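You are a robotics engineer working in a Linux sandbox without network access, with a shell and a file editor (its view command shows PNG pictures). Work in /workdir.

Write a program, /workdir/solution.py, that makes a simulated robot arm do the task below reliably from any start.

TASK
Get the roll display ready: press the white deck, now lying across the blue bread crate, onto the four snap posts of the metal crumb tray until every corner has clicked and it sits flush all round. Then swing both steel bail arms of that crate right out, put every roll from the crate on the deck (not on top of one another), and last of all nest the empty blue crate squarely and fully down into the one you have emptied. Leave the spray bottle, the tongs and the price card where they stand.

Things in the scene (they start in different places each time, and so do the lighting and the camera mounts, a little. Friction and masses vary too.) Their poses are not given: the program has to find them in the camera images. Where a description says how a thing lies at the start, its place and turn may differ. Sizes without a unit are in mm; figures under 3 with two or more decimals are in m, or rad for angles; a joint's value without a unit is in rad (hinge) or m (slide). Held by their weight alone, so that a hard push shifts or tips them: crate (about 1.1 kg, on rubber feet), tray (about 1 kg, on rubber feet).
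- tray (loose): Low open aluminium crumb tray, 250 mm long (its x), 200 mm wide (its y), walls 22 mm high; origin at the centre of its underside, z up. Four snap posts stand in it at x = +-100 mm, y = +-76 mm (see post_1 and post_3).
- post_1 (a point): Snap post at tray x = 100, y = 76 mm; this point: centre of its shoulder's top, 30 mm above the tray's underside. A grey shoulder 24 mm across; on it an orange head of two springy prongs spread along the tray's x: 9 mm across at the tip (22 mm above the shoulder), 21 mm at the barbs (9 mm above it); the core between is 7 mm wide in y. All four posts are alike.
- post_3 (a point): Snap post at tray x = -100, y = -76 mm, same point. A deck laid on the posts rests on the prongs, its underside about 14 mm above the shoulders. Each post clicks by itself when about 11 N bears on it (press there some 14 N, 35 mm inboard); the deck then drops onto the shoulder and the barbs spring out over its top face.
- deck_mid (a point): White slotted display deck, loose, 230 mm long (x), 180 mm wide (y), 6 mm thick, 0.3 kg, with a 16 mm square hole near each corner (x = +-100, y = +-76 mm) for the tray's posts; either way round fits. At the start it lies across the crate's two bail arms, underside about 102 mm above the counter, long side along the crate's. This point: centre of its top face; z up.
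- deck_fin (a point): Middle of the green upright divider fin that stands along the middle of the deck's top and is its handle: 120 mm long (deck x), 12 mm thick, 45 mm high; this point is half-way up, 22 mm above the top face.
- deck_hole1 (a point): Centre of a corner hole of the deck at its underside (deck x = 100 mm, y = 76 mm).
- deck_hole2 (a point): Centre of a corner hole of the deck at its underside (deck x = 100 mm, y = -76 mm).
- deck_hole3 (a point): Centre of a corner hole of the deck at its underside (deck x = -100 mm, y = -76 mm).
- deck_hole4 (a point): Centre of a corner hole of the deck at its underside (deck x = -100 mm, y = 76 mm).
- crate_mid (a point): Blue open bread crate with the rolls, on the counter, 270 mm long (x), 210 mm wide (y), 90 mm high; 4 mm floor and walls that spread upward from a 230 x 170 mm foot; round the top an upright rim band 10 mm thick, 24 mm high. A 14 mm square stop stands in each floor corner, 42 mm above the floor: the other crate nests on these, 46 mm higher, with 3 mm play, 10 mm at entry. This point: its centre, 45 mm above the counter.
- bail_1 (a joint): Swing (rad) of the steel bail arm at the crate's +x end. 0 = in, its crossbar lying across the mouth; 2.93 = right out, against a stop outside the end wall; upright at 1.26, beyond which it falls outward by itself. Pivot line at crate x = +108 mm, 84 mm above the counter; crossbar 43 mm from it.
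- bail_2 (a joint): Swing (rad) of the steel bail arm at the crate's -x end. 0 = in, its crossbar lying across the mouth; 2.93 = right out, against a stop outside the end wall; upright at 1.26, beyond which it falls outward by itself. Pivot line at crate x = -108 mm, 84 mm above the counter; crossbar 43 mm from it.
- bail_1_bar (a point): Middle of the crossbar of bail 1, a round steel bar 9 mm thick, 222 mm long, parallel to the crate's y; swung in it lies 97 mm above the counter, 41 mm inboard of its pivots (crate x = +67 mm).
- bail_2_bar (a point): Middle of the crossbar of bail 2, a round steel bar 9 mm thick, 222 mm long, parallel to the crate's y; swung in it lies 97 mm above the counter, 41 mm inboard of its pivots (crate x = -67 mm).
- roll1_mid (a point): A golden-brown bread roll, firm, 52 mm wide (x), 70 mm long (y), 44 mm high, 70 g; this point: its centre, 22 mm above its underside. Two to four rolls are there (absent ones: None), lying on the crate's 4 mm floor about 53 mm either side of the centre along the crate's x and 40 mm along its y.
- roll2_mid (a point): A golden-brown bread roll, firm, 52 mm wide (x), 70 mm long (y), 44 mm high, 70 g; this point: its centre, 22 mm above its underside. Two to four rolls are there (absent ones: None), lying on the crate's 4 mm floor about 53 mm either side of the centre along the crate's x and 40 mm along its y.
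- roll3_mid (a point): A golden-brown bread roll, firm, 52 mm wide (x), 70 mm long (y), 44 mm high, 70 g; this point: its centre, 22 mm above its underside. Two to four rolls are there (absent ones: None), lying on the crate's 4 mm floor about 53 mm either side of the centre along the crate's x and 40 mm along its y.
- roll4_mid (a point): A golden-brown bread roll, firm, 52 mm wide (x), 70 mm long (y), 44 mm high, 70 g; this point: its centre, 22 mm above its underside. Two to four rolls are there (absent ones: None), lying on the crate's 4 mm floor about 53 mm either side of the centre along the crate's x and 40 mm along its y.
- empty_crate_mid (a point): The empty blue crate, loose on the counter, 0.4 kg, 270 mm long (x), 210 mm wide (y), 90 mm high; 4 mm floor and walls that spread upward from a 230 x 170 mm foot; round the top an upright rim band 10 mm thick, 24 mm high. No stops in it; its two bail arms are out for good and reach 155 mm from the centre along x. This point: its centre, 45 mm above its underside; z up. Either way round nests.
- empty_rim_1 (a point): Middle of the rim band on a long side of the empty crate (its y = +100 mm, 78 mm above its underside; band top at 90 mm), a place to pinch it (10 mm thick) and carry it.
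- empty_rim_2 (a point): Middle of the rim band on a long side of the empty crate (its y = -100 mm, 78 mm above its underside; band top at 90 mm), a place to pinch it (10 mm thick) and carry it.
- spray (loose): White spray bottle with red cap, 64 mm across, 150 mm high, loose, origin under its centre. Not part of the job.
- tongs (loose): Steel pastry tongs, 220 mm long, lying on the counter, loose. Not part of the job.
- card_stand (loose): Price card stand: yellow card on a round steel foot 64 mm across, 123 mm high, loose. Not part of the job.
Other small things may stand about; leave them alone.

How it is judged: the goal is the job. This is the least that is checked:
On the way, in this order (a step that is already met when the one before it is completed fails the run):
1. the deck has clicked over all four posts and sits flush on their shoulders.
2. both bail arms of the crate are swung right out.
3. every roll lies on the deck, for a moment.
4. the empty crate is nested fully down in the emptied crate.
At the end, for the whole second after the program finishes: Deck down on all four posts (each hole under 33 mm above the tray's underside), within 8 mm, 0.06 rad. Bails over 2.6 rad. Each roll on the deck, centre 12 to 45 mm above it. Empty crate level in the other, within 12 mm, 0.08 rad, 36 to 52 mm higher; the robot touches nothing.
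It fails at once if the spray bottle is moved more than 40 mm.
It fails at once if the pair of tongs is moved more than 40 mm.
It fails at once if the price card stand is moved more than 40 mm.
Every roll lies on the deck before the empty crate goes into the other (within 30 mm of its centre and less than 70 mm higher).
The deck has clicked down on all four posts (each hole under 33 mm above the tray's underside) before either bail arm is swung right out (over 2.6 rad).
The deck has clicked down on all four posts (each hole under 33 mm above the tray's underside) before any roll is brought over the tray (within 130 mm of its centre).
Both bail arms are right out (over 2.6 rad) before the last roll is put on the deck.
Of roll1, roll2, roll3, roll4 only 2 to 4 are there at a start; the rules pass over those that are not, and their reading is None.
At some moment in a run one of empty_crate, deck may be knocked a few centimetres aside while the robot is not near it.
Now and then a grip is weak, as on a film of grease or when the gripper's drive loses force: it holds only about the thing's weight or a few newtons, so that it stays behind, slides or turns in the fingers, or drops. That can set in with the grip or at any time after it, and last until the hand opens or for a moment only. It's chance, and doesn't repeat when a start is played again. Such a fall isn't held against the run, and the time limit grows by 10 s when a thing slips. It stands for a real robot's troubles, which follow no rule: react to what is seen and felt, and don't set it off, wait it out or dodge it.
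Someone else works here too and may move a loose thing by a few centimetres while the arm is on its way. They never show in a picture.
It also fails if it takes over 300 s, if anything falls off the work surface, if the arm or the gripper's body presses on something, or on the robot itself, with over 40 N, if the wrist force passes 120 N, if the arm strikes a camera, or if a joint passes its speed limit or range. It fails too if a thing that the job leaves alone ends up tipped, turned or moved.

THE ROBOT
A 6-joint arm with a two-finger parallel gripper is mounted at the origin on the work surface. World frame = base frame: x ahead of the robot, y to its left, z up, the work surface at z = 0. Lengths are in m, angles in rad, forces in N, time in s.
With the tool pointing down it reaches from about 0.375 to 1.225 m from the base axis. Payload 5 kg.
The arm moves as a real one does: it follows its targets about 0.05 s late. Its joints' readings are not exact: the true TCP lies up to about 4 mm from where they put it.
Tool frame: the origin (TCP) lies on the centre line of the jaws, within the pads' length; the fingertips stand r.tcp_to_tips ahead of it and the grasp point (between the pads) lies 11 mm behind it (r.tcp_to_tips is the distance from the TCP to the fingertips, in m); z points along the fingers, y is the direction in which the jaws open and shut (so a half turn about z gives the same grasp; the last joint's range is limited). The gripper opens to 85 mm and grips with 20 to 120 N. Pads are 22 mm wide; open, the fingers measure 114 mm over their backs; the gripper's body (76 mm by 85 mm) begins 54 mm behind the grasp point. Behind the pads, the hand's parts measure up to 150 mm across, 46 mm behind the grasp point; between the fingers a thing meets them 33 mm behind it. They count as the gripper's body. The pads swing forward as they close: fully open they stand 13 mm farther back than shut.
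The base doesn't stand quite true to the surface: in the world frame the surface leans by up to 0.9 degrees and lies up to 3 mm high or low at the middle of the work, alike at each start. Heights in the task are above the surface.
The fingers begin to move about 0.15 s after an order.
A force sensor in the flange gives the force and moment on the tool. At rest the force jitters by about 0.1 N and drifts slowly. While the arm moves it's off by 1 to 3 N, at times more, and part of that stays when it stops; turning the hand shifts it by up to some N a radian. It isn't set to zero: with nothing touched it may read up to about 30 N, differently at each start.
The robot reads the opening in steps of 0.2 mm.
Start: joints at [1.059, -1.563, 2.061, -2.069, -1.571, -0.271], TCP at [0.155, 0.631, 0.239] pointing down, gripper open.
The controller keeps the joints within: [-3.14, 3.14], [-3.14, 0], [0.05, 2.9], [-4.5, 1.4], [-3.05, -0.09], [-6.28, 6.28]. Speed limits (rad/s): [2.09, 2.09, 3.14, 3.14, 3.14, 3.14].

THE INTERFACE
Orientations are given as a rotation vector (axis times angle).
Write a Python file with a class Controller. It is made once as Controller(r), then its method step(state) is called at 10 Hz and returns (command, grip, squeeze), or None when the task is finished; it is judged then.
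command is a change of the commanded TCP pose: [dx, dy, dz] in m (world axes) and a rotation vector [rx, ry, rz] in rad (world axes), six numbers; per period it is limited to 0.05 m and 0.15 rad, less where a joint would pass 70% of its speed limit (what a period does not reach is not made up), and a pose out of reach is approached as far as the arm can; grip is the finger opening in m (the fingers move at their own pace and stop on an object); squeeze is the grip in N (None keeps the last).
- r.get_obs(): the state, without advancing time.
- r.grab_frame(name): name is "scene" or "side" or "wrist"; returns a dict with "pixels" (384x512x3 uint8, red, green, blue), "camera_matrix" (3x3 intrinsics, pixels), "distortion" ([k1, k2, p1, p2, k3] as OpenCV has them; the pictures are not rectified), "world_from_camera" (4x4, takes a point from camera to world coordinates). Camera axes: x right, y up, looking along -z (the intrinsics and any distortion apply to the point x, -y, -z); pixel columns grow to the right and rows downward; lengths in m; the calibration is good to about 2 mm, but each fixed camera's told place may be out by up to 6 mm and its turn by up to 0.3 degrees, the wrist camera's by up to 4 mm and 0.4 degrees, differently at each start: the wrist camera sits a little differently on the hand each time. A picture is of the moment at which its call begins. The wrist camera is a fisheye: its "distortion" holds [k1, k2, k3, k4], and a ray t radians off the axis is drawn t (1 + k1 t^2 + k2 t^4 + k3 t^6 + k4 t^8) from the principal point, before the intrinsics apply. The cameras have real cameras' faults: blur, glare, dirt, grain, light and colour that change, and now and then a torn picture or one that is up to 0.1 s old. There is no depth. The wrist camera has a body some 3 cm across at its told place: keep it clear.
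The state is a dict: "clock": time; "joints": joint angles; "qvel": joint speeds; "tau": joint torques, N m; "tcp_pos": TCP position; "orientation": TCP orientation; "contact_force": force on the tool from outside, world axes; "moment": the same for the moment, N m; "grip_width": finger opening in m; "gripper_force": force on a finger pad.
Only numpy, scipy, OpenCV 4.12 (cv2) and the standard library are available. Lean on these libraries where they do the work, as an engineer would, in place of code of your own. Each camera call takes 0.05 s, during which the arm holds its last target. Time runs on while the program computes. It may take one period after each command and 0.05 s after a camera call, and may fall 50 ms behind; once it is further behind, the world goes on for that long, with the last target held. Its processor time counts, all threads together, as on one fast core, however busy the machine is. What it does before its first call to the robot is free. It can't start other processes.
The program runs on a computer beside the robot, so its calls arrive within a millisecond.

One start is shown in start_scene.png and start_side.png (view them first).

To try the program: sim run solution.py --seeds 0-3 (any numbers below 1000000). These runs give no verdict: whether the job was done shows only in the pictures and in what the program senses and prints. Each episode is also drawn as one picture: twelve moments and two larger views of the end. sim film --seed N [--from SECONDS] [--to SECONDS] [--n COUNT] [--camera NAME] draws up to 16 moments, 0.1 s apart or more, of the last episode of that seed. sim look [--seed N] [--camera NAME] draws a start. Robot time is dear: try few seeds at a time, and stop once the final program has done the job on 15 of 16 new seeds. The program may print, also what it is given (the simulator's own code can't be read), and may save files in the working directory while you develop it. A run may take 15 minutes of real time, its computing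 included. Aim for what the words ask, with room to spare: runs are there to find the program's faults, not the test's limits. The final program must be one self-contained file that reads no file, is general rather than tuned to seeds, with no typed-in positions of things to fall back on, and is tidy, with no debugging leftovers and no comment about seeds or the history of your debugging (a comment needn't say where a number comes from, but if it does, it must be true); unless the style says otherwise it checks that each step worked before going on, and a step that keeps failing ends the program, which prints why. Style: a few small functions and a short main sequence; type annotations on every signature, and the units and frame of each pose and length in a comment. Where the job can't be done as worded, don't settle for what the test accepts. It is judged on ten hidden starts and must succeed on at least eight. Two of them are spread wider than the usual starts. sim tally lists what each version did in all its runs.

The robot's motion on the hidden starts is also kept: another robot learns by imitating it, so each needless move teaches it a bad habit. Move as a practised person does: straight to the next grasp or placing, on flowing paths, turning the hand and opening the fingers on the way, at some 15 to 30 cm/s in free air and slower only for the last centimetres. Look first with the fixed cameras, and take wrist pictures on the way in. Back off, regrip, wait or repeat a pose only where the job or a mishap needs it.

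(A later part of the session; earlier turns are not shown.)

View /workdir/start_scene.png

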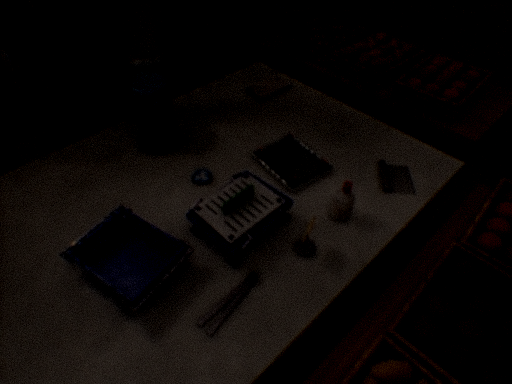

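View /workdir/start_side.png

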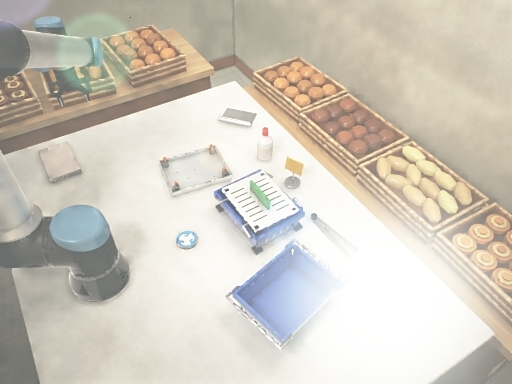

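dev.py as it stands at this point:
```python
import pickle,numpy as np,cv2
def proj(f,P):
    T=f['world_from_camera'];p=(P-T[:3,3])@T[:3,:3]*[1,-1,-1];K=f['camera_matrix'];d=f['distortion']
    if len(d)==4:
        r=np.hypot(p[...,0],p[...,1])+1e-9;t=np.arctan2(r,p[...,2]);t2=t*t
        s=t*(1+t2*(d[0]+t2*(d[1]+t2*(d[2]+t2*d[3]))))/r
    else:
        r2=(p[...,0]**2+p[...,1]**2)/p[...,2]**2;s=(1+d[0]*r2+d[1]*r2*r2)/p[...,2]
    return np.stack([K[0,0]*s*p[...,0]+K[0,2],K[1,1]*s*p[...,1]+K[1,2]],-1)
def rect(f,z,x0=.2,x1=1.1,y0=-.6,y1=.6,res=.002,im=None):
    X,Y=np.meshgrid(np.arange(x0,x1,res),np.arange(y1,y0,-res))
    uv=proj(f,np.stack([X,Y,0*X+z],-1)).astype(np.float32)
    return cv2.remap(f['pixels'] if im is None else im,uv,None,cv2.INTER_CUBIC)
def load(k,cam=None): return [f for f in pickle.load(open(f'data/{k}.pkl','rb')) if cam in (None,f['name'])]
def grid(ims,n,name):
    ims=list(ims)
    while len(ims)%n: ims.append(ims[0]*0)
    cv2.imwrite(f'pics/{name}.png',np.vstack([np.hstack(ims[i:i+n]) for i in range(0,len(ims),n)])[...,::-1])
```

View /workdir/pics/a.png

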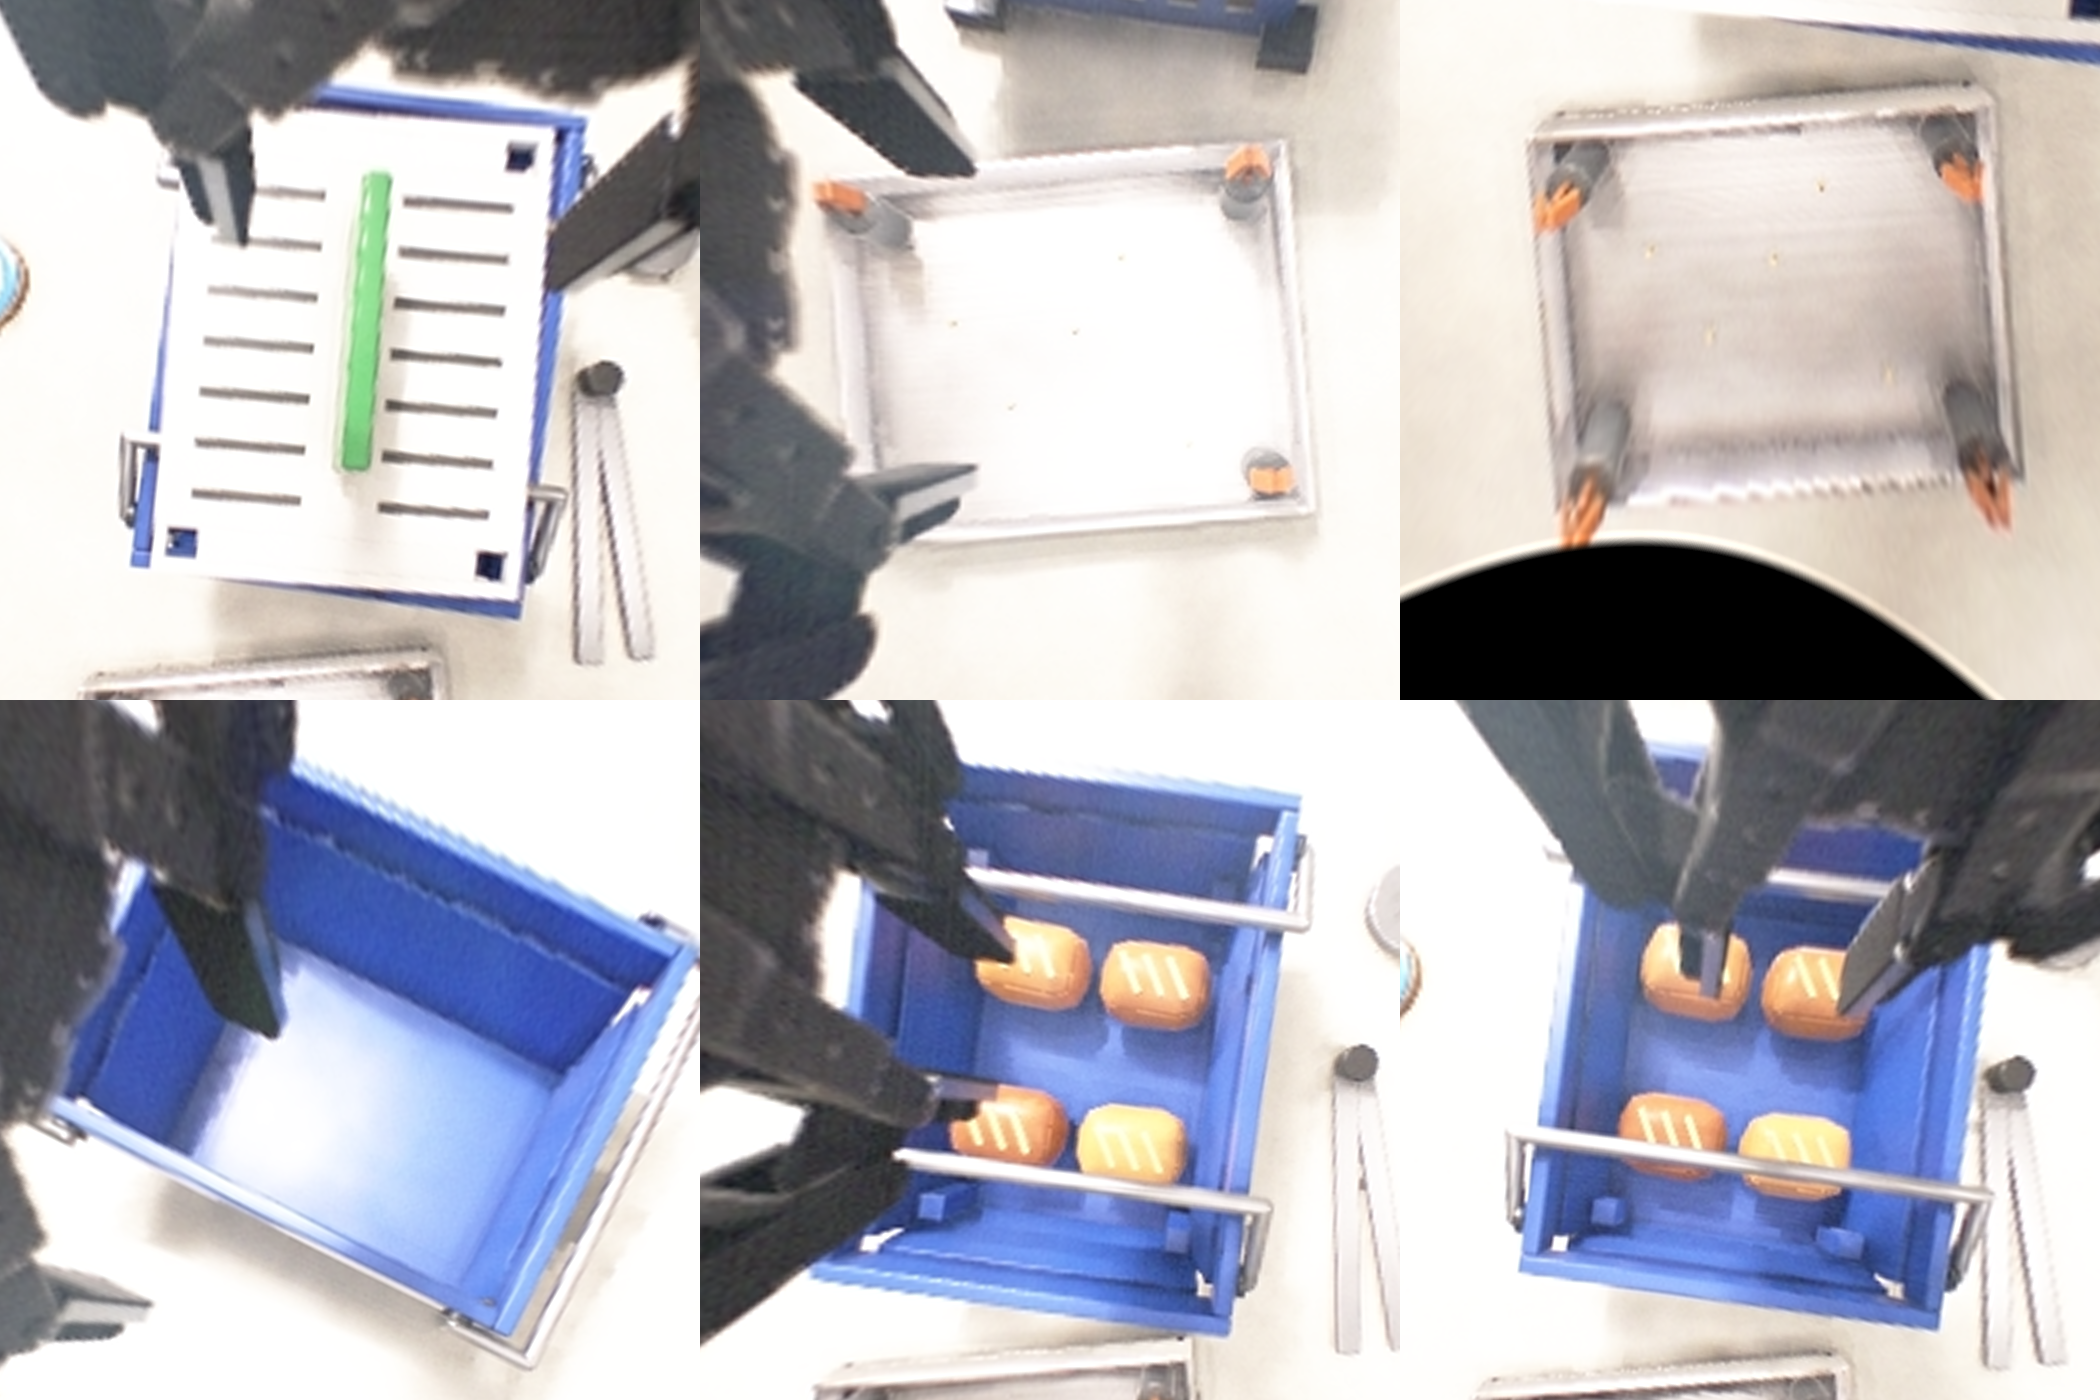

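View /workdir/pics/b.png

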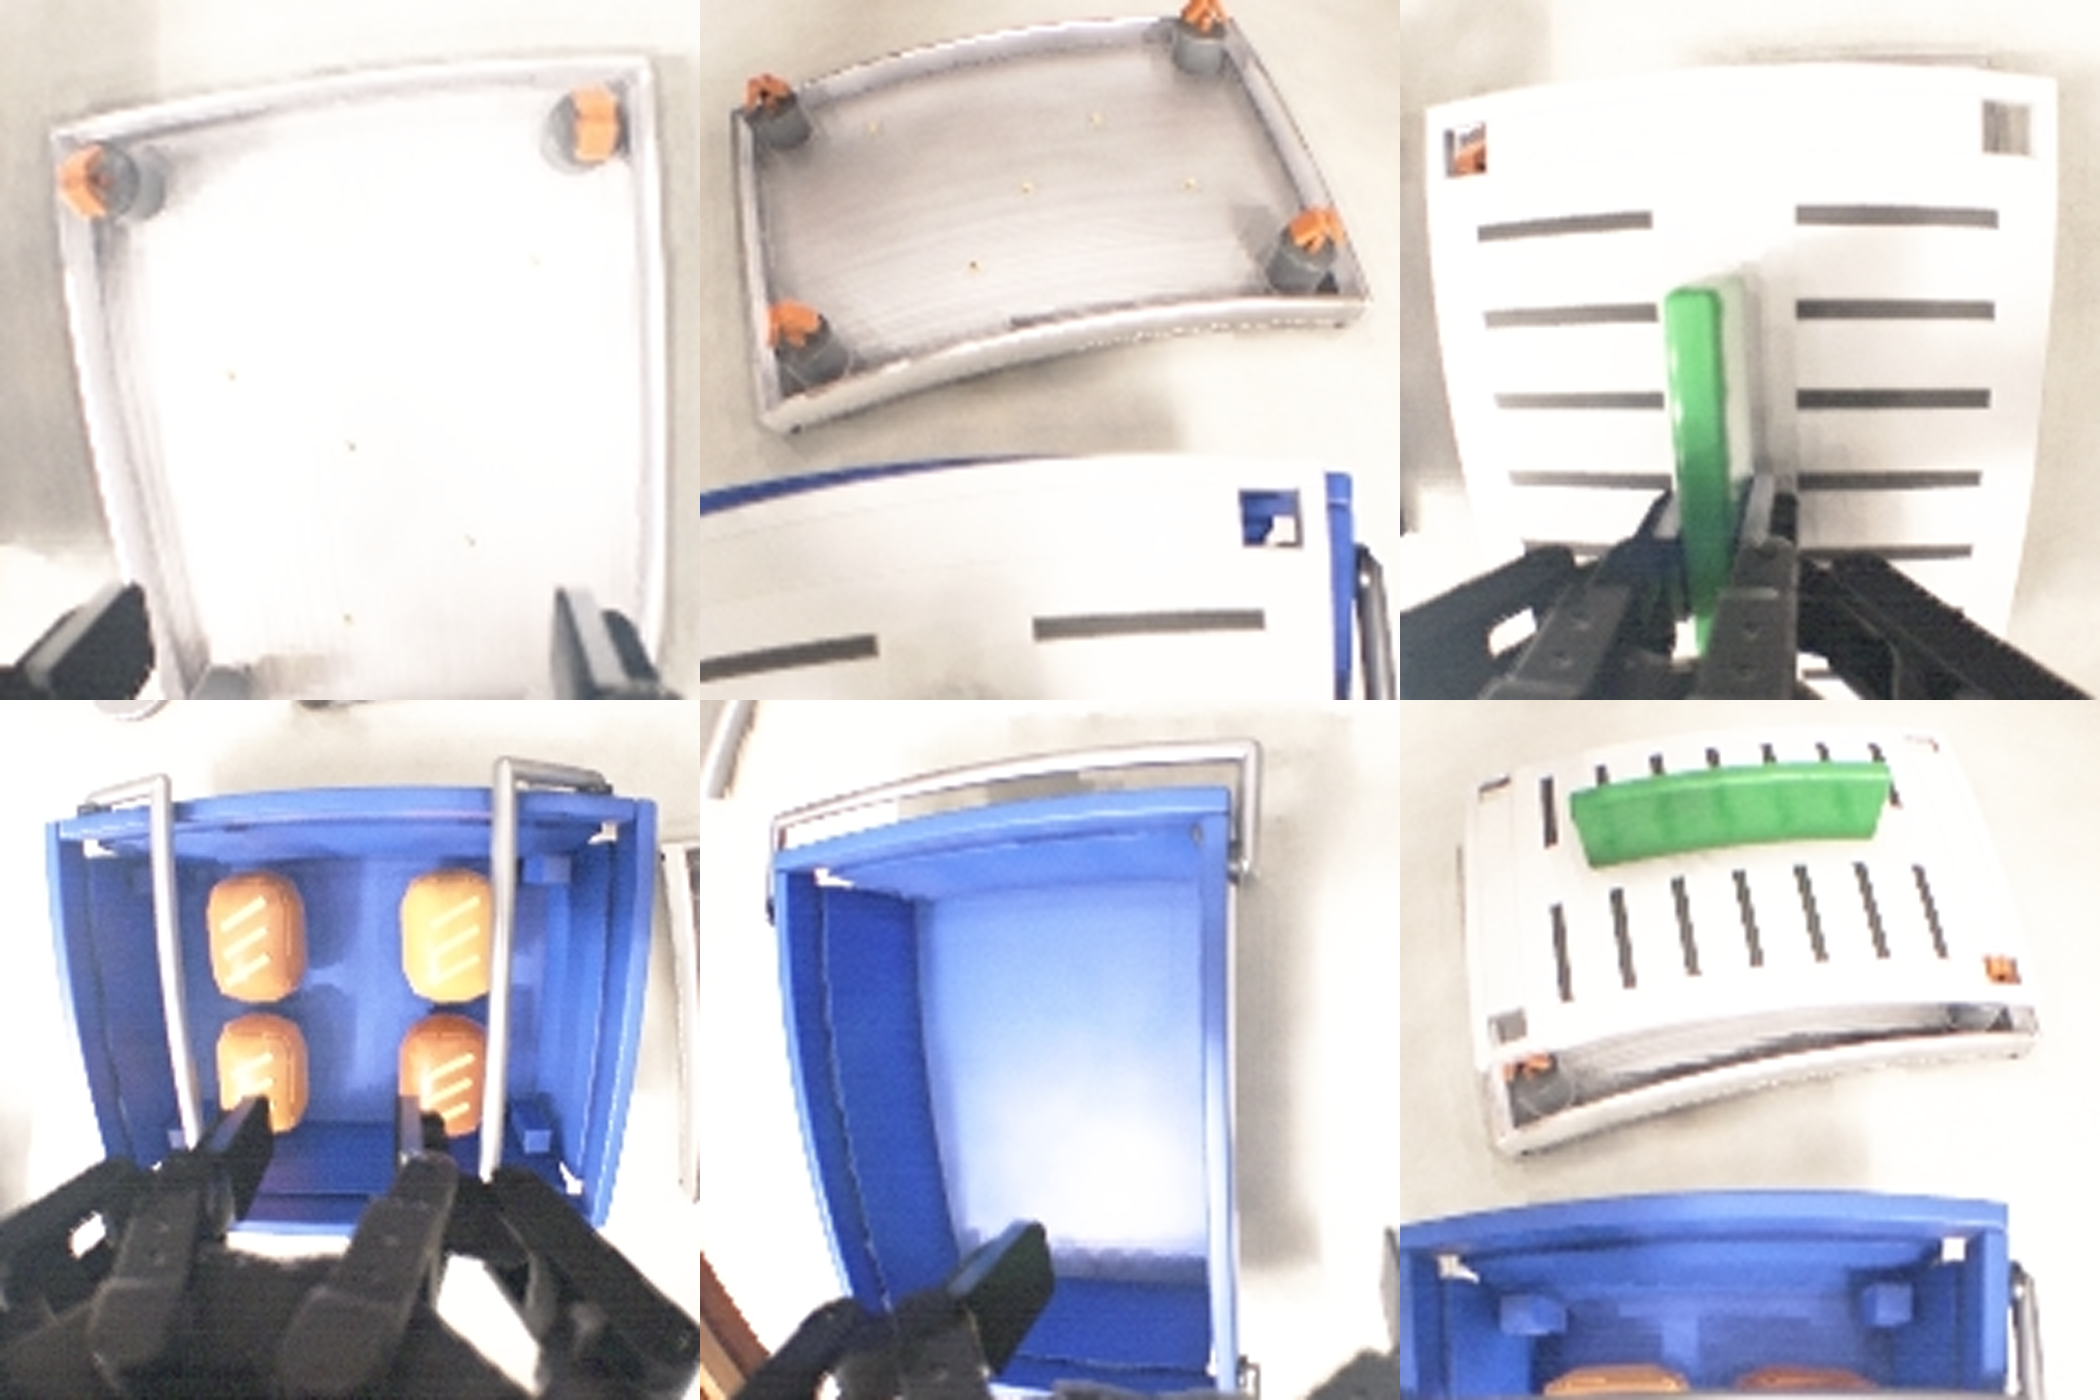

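```bash
cd /workdir; cat > vis.py <<'E'
from __future__ import annotations
from dataclasses import dataclass, field
from itertools import product
import cv2
import numpy as np
from scipy.optimize import least_squares
from scipy.spatial.transform import Rotation
cv2.setNumThreads(1)
Array = np.ndarray

def pose(xyz=(0,0,0), yaw=0.0):
    c,s=np.cos(yaw),np.sin(yaw)
    return np.array([[c,-s,0,xyz[0]],[s,c,0,xyz[1]],[0,0,1,xyz[2]],[0,0,0,1.]])
def rigid(v):
    T=np.eye(4); T[:3,:3]=cv2.Rodrigues(np.asarray(v[3:],float))[0]; T[:3,3]=v[:3]; return T
def apply(T,P): return P@T[:3,:3].T+T[:3,3]
def yaw_of(T): return float(np.arctan2(T[1,0],T[0,0]))
def unit(v): return v/(np.linalg.norm(v,axis=-1,keepdims=True)+1e-12)
inv=np.linalg.inv
def rect(hx,hy,z,x=0.,y=0.): return np.array([[x+hx,y+hy,z],[x-hx,y+hy,z],[x-hx,y-hy,z],[x+hx,y-hy,z]])
def oval(hx,hy,z):
    a=np.linspace(0,2*np.pi,20,endpoint=False);c,s=np.cos(a),np.sin(a);r=(abs(c)**2.8+abs(s)**2.8)**(-1/2.8)
    return np.c_[hx*r*c,hy*r*s,0*a+z]

@dataclass
class Shape:
    colour: tuple
    parts: list
    spacing: float
    level: float
CORNERS=[(sx*.1,sy*.076) for sx in(1,-1) for sy in (1,-1)]
DECK=Shape((-1/3,-1/3,-1/3),[rect(.0025,.027,0,.026*i,y) for i in range(-3,4) for y in(-.047,.047)],.009,0)
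FIN=Shape((-.5,1,-.5),[np.r_[rect(.06,.006,0),rect(.06,.006,.045)]],.008,.022)
CRATE=Shape((-1,0,1),[np.r_[rect(.135,.105,.09),rect(.135,.105,.066),rect(.115,.085,0)]],.008,.09)
TRAY=Shape((1,0,-1),[np.r_[rect(.004,.006,.031,x,y),rect(.0105,.006,.039,x,y),rect(.0045,.006,.052,x,y)] for x,y in CORNERS],.003,.042)
ROLL=Shape((1,0,-1),[np.r_[oval(.016,.024,-.022),oval(.026,.035,-.008),oval(.026,.035,.006),oval(.016,.024,.021)]],.005,0)

class View:
    def __init__(self, frame, state):
        self.K=frame['camera_matrix']; self.dist=frame['distortion']; self.wrist=len(self.dist)==4
        self.told=frame['world_from_camera']@np.diag([1.,-1,-1,1])
        self.hand=rigid(np.r_[state['tcp_pos'],state['orientation']])
        im=frame['pixels'].astype(np.float32)
        self.clear=np.ones(im.shape[:2],np.float32)
        if self.wrist: self.mask_hand(state['grip_width'])
        px=im[100:300:4,130:380:4][self.clear[100:300:4,130:380:4]>0]
        lum=px.sum(1); white=np.median(px[lum>=np.median(lum)],0)
        self.rgb=im/np.maximum(white,4)
    def mask_hand(self,w):
        cam=inv(self.told)@self.hand
        h=w/2; tip=.009-.013*(w/.085)**3
        parts=[np.r_[rect(.04,.044,-.062),rect(.045,.045,-.14)],np.r_[rect(.02,.04,-.042),rect(.04,.044,-.062)]]
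        for s in(1,-1):
            parts+=[np.r_[rect(.013,.006,tip+.002,0,s*(h+.004)),rect(.015,.011,tip-.04,0,s*(h+.009))],
                    np.r_[rect(.021,.016,tip-.036,0,s*(h+.011)),rect(.021,.04,-.06,0,s*.038),rect(.021,.035,-.1,0,s*.035)]]
        for p in parts:
            mids=((p[:,None]+p)/2).reshape(-1,3)
            cv2.fillConvexPoly(self.clear,cv2.convexHull(self.pixels(apply(cam,mids)).astype(np.int32)),0)
    def pixels(self,p):
        r=np.hypot(p[...,0],p[...,1])+1e-9; k=self.dist
        if self.wrist:
            t=np.minimum(np.arctan2(r,p[...,2]),1.9); q=t*t; s=t*(1+q*(k[0]+q*(k[1]+q*(k[2]+q*k[3]))))/r
        else:
            z=np.maximum(p[...,2],1e-3);q=(r/z)**2; s=(1+q*(k[0]+q*(k[1]+q*k[4])))/z
        return (p[...,:2]*s[...,None]*self.K.diagonal()[:2]+self.K[:2,2]).astype(np.float32)
    def sample(self,colour,p):
        uv=self.pixels(p)
        return cv2.remap(self.rgb,uv,None,cv2.INTER_CUBIC)@np.float32(colour), cv2.remap(self.clear,uv,None,cv2.INTER_LINEAR)>.99

def outline(shape,eye):
    """points, tangents (object frame) of the outline as seen from eye"""
    pts=[];tans=[]
    for part in shape.parts:
        rays=part-eye; w=unit(unit(rays).mean(0)); u=unit(np.cross(w,[.6,.8,.01])); v=np.cross(w,u)
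        flat=np.c_[rays@u,rays@v]/np.maximum(rays@w,1e-3)[:,None]
        a=part[cv2.convexHull(flat.astype(np.float32),returnPoints=False)[:,0]]
        d=np.roll(a,-1,0)-a; n=np.maximum(np.rint(np.linalg.norm(d,axis=1)/shape.spacing).astype(int),1)
        i=np.repeat(np.arange(len(a)),n); f=(np.arange(len(i))-(np.cumsum(n)-n)[i]+.5)/n[i]
        pts.append(a[i]+f[:,None]*d[i]); tans.append(d[i])
    return np.concatenate(pts),unit(np.concatenate(tans))

def edges(shape,view,cam_from_obj,reach):
    P,T=outline(shape,inv(cam_from_obj)[:3,3])
    p=apply(cam_from_obj,P); t=T@cam_from_obj[:3,:3].T
    out=unit(np.cross(t,p)); px=np.linalg.norm(p,axis=1)/view.K[0,0]
    s=np.arange(-reach-1,reach+1.01,.5)
    val,ok=view.sample(shape.colour,p[:,None]+(px[:,None]*s)[...,None]*out[:,None])
    val=cv2.GaussianBlur(val,(5,1),1.)
    fall=val[:,:-2]-val[:,2:]; s=s[1:-1]
    k=np.argmax((fall*(1-.5*(s/(reach+1))**2))[:,1:-1],1)+1; i=np.arange(len(k))
    a,b,c=fall[i,k-1],fall[i,k],fall[i,k+1]
    off=s[k]+.5*np.clip(.5*(a-c)/np.minimum(a-2*b+c,-1e-6),-1,1)
    seen=ok.all(1)
    good=seen&(b>max(.02,.3*np.percentile(b[seen],75) if seen.any() else 0))
    n=unit(np.cross(t,p+(px*off)[:,None]*out))/px[:,None]
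    return P[good],n[good],int(seen.sum())

def fit(shape,views,guess,sig,eye=np.eye(4),reaches=(5,3,2)):
    T=guess; x=np.zeros(6); cams=[inv(v.told@eye if v.wrist else v.told) for v in views]
    for reach in reaches:
        found=[edges(shape,v,c@T,reach) for v,c in zip(views,cams)]
        P=np.concatenate([f[0] for f in found])
        N=np.concatenate([f[1]@(c@guess)[:3,:3] for f,c in zip(found,cams)])
        D=np.concatenate([f[1]@(c@guess)[:3,3] for f,c in zip(found,cams)])
        def res(x):
            r=(apply(rigid(x[:6]),P)*N).sum(1)+D+x[6]
            return np.r_[r/(1+(r/(.3*reach))**2)**.25*.5,x[:6]/sig,x[6]/.5]
        sol=least_squares(res,np.r_[x[:6],0],method='lm',x_scale='jac',xtol=1e-3,ftol=1e-4); x=sol.x; T=guess@rigid(x[:6])
    r=(apply(rigid(x[:6]),P)*N).sum(1)+D+x[6]
    return T,(abs(r)<1).sum()/max(sum(f[2] for f in found),1),len(r),np.std(r),x[6],found

def draw(shape,view,T,eye=np.eye(4),s=5,size=700):
    c=inv(view.told@eye if view.wrist else view.told)@T
    P,_=outline(shape,inv(c)[:3,3]); uv=view.pixels(apply(c,P))
    im=np.clip(view.rgb*220,0,255).astype(np.uint8); im[view.clear==0,0]=120
    m=(uv.min(0)+uv.max(0))/2; s=size/(np.ptp(uv,axis=0).max()*1.25+10)
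    A=np.array([[s,0,size/2-s*m[0]],[0,s,size/2-s*m[1]]]); im=cv2.warpAffine(im,A,(size,size),flags=cv2.INTER_CUBIC)
    for q in uv*s+A[:,2]: cv2.circle(im,(int(q[0]),int(q[1])),2,(255,0,255),-1)
    return im
def show(T): return f"{(T[:3,3]*1000).round(1)} ypr {Rotation.from_matrix(T[:3,:3]).as_euler('ZYX',degrees=True).round(2)}"
E
cat > t1.py <<'E'
from vis import *
from dev import load,grid
import time
A=load('ex1','wrist');F=[f for f in A if f['tag'][:2]!='mv'];V=[View(f,f['state']) for f in F]
sig=np.array([.05,.05,.02,.05,.05,.2]);ims=[]
for name,sh,g,idx in [('deck',DECK,pose([.563,-.09,.108],np.radians(82)),[2,3,4,7,8]),('tray',TRAY,pose([.51,-.393,0],np.radians(4)),[2,3,4,5,6,7,8,9,10]),('crate',CRATE,pose([.563,-.09,0],np.radians(82)),[15,16,17]),('empty',CRATE,pose([.412,.388,0],np.radians(-27)),[0,1])]:
    for i in idx:
        for j in(0,1):
            t=time.time();T,q,n,sd,b,_=fit(sh,[V[2*i+j]],g,sig if name!='tray' else sig*[1,1,1,.05,.05,1]);print(name,i,show(T),f'{q:.2f} {n} {sd:.2f} bias {b:.2f} {time.time()-t:.3f}')
        if (name,i) in[('deck',3),('deck',8),('tray',3),('tray',5),('crate',16),('empty',1)]: ims.append(draw(sh,V[2*i+1],T))
    if name=='deck': D=T
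grid(ims,3,'a')
for f in A:
    if f['tag']=='mv1':
        v=View(f,f['state']); T,q,n,sd,b,_=fit(DECK,[v],D,sig); print(f['state']['clock'],f['state']['tcp_pos'].round(3),show(T),f'{q:.2f} {n} {sd:.2f}', (inv(v.hand)@v.told)[:3,3].round(4))
E
python3 t1.py
```

View /workdir/pics/a.png

```text
deck 2 [563.7 -92.4 102.4] ypr [85.65  0.34 -0.28] 0.99 142 0.23 bias -0.00 0.031
deck 2 [563.7 -92.4 102.4] ypr [85.66  0.36 -0.23] 0.99 142 0.23 bias -0.00 0.029
deck 3 [563.9 -92.5 104.8] ypr [85.65  0.3  -0.45] 1.00 112 0.28 bias -0.04 0.030
deck 3 [563.9 -92.5 104.9] ypr [85.65  0.29 -0.44] 1.00 112 0.28 bias -0.04 0.029
deck 4 [555.5 -87.9 105.4] ypr [ 8.558e+01  8.000e-02 -1.700e-01] 0.54 106 0.16 bias 0.19 0.028
deck 4 [555.5 -87.6 105.1] ypr [ 8.555e+01  4.000e-02 -2.100e-01] 0.54 105 0.17 bias 0.19 0.028
deck 7 [564.  -92.4 104.8] ypr [85.65  0.31 -0.48] 1.00 112 0.28 bias -0.02 0.029
deck 7 [564.  -92.4 104.8] ypr [85.64  0.3  -0.5 ] 1.00 112 0.29 bias -0.03 0.030
deck 8 [564.4 -92.3 107.2] ypr [85.62  0.22 -0.42] 0.94 82 0.38 bias 0.17 0.032
deck 8 [564.4 -92.3 107.2] ypr [85.62  0.22 -0.4 ] 0.93 82 0.38 bias 0.17 0.031
tray 2 [ 521.4 -389.     6. ] ypr [ 4.39 -0.   -0.  ] 1.00 120 0.41 bias -0.56 0.025
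tray 2 [ 521.5 -389.1    6. ] ypr [ 4.38 -0.   -0.  ] 1.00 120 0.42 bias -0.55 0.025
tray 3 [ 521.1 -388.2    6.6] ypr [ 4.4  -0.01  0.  ] 0.88 120 0.58 bias -0.50 0.025
tray 3 [ 521.1 -388.2    6.6] ypr [ 4.38 -0.01 -0.  ] 0.89 120 0.57 bias -0.49 0.025
tray 4 [ 513.4 -391.4    3.3] ypr [ 4.16 -0.    0.  ] 0.83 60 0.71 bias -0.43 0.025
tray 4 [ 513.4 -391.7    3.5] ypr [ 4.27 -0.    0.  ] 0.85 60 0.71 bias -0.41 0.024
tray 5 [ 514.6 -391.8    2.2] ypr [ 4.34 -0.   -0.  ] 0.72 59 0.84 bias -0.41 0.025
tray 5 [ 514.4 -391.7    2.8] ypr [ 4.3 -0.  -0. ] 0.70 60 0.80 bias -0.47 0.025
tray 6 [ 516.9 -388.8    4. ] ypr [ 4.56  0.   -0.  ] 1.00 58 0.22 bias -0.26 0.024
tray 6 [ 516.8 -388.7    4. ] ypr [ 4.58  0.   -0.  ] 1.00 58 0.23 bias -0.26 0.024
tray 7 [ 521.2 -388.2    6.5] ypr [ 4.4  -0.01 -0.  ] 0.89 120 0.60 bias -0.48 0.025
tray 7 [ 521.1 -388.2    6.4] ypr [ 4.37 -0.01 -0.  ] 0.89 120 0.56 bias -0.47 0.024
tray 8 [ 521.4 -388.5    5.6] ypr [ 4.58 -0.   -0.01] 0.83 105 0.62 bias -0.45 0.024
tray 8 [ 521.4 -388.3    5.5] ypr [ 4.59 -0.   -0.01] 0.83 104 0.60 bias -0.44 0.025
tray 9 [ 521.3 -387.8    6.2] ypr [ 4.46 -0.01 -0.  ] 0.84 115 0.59 bias -0.45 0.024
tray 9 [ 521.4 -387.7    6.4] ypr [ 4.46 -0.01 -0.  ] 0.82 115 0.62 bias -0.44 0.024
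tray 10 [ 517.9 -393.     3. ] ypr [ 4.01  0.   -0.  ] 0.60 60 0.49 bias -0.39 0.024
tray 10 [ 517.4 -393.1    2.7] ypr [ 4.17  0.   -0.  ] 0.58 60 0.52 bias -0.39 0.023
crate 15 [567.9 -88.6  -0.6] ypr [82.59 -0.43 -1.47] 0.91 71 0.45 bias -0.02 0.022
crate 15 [568.  -88.7  -0.6] ypr [82.58 -0.42 -1.5 ] 0.91 71 0.45 bias -0.02 0.021
crate 16 [566.7 -87.5   1.6] ypr [82.33 -0.41 -0.43] 0.90 65 0.61 bias -0.01 0.022
crate 16 [566.6 -87.4   1.8] ypr [82.29 -0.33 -0.38] 0.91 65 0.56 bias -0.01 0.026
crate 17 [569.9 -84.1   2.6] ypr [82.2  -0.17 -0.14] 0.94 58 0.18 bias -0.00 0.031
crate 17 [569.9 -84.    2.7] ypr [82.19 -0.19 -0.13] 0.94 58 0.18 bias 0.00 0.032
empty 0 [416.7 398.   -0.5] ypr [-25.58  -1.75   0.59] 0.86 74 0.64 bias -0.02 0.036
empty 0 [416.6 398.   -0.5] ypr [-25.59  -1.75   0.59] 0.86 74 0.64 bias -0.02 0.025
empty 1 [415.9 402.3   1. ] ypr [-25.81  -0.2    0.16] 1.00 68 0.23 bias -0.02 0.024
empty 1 [416.  402.3   1. ] ypr [-25.81  -0.21   0.17] 1.00 68 0.24 bias -0.02 0.024
4.1 [0.372 0.297 0.171] [542.4 -79.3 110.7] ypr [93.62 -5.56  0.24] 0.24 107 1.40 [ 0.0699  0.024  -0.1351]
4.25 [0.376 0.287 0.173] [548.2 -71.8 110.8] ypr [84.6  -1.33 -0.19] 0.49 111 0.61 [ 0.0699  0.024  -0.1351]
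4.4 [0.384 0.272 0.178] [543.  -68.6 113.3] ypr [85.78 -1.63 -1.03] 0.45 106 0.63 [ 0.0699  0.024  -0.1351]
4.55 [0.393 0.253 0.183] [538.3 -86.  112.4] ypr [93.77 -2.    2.72] 0.33 100 1.35 [ 0.0699  0.024  -0.1351]
4.7 [0.402 0.234 0.188] [ 563.3 -102.3  107.9] ypr [83.86 -1.08  0.62] 0.72 146 0.44 [ 0.0699  0.024  -0.1351]
4.85 [0.411 0.215 0.194] [ 568.3 -103.   107.2] ypr [84.8  -0.78 -0.15] 0.70 137 0.17 [ 0.0699  0.024  -0.1351]
5.0 [0.421 0.196 0.199] [ 566.3 -102.6  106.7] ypr [85.52 -0.66 -0.82] 0.88 175 0.29 [ 0.0699  0.024  -0.1351]
5.15 [0.43  0.178 0.204] [ 566.1 -102.   106.6] ypr [85.49 -0.67 -0.85] 0.88 177 0.27 [ 0.0699  0.024  -0.1351]
5.3 [0.439 0.159 0.209] [ 565.9 -101.   106.7] ypr [85.56 -0.73 -0.91] 0.91 178 0.16 [ 0.0699  0.024  -0.1351]
5.45 [0.449 0.14  0.215] [ 565.8 -100.5  106.3] ypr [85.53 -0.69 -0.92] 0.92 181 0.16 [ 0.0699  0.024  -0.1351]
5.6 [0.458 0.121 0.22 ] [ 565.8 -100.   105.9] ypr [85.56 -0.54 -0.99] 0.92 181 0.17 [ 0.0699  0.024  -0.1351]
5.75 [0.467 0.102 0.225] [565.8 -99.3 105.6] ypr [85.53 -0.53 -0.93] 0.92 180 0.18 [ 0.0699  0.024  -0.1351]
5.9 [0.477 0.083 0.231] [565.1 -98.7 105.2] ypr [85.53 -0.4  -0.95] 0.91 179 0.18 [ 0.0699  0.024  -0.1351]
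6.05 [0.486 0.064 0.236] [554.2 -97.2 104.2] ypr [ 8.543e+01 -6.000e-02 -6.900e-01] 0.69 139 0.34 [ 0.0699  0.024  -0.1351]
6.2 [0.495 0.045 0.241] [565.7 -97.3 105. ] ypr [85.52 -0.39 -0.98] 0.98 193 0.22 [ 0.0699  0.024  -0.1351]
6.35 [0.505 0.026 0.247] [565.1 -96.6 104.4] ypr [85.51 -0.13 -0.91] 0.99 195 0.23 [ 0.0699  0.024  -0.1351]
6.5 [0.514 0.007 0.252] [565.1 -95.9 104.3] ypr [85.49 -0.18 -0.83] 1.00 196 0.22 [ 0.0699  0.024  -0.1351]
6.65 [ 0.523 -0.012  0.257] [564.8 -95.2 103.9] ypr [85.48  0.   -0.78] 1.00 196 0.22 [ 0.0699  0.024  -0.1351]
6.8 [ 0.532 -0.031  0.262] [564.6 -94.6 103.8] ypr [85.52  0.13 -0.78] 1.00 196 0.20 [ 0.0699  0.024  -0.1351]
6.95 [ 0.542 -0.049  0.268] [567.6 -96.5  90.6] ypr [84.91 -1.22  0.1 ] 0.77 194 0.80 [ 0.0699  0.024  -0.1351]
7.1 [ 0.55  -0.066  0.272] [564.1 -93.4 103.2] ypr [85.56  0.23 -0.77] 1.00 168 0.19 [ 0.0699  0.024  -0.1351]
7.25 [ 0.556 -0.078  0.276] [564.  -93.  103.1] ypr [85.6   0.29 -0.6 ] 1.00 163 0.19 [ 0.0699  0.024  -0.1351]
7.4 [ 0.56  -0.087  0.278] [563.8 -92.7 102.9] ypr [85.61  0.49 -0.73] 1.00 148 0.20 [ 0.0699  0.024  -0.1351]
7.55 [ 0.562 -0.092  0.28 ] [563.8 -92.6 102.7] ypr [85.64  0.48 -0.58] 1.00 143 0.20 [ 0.0699  0.024  -0.1351]
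```

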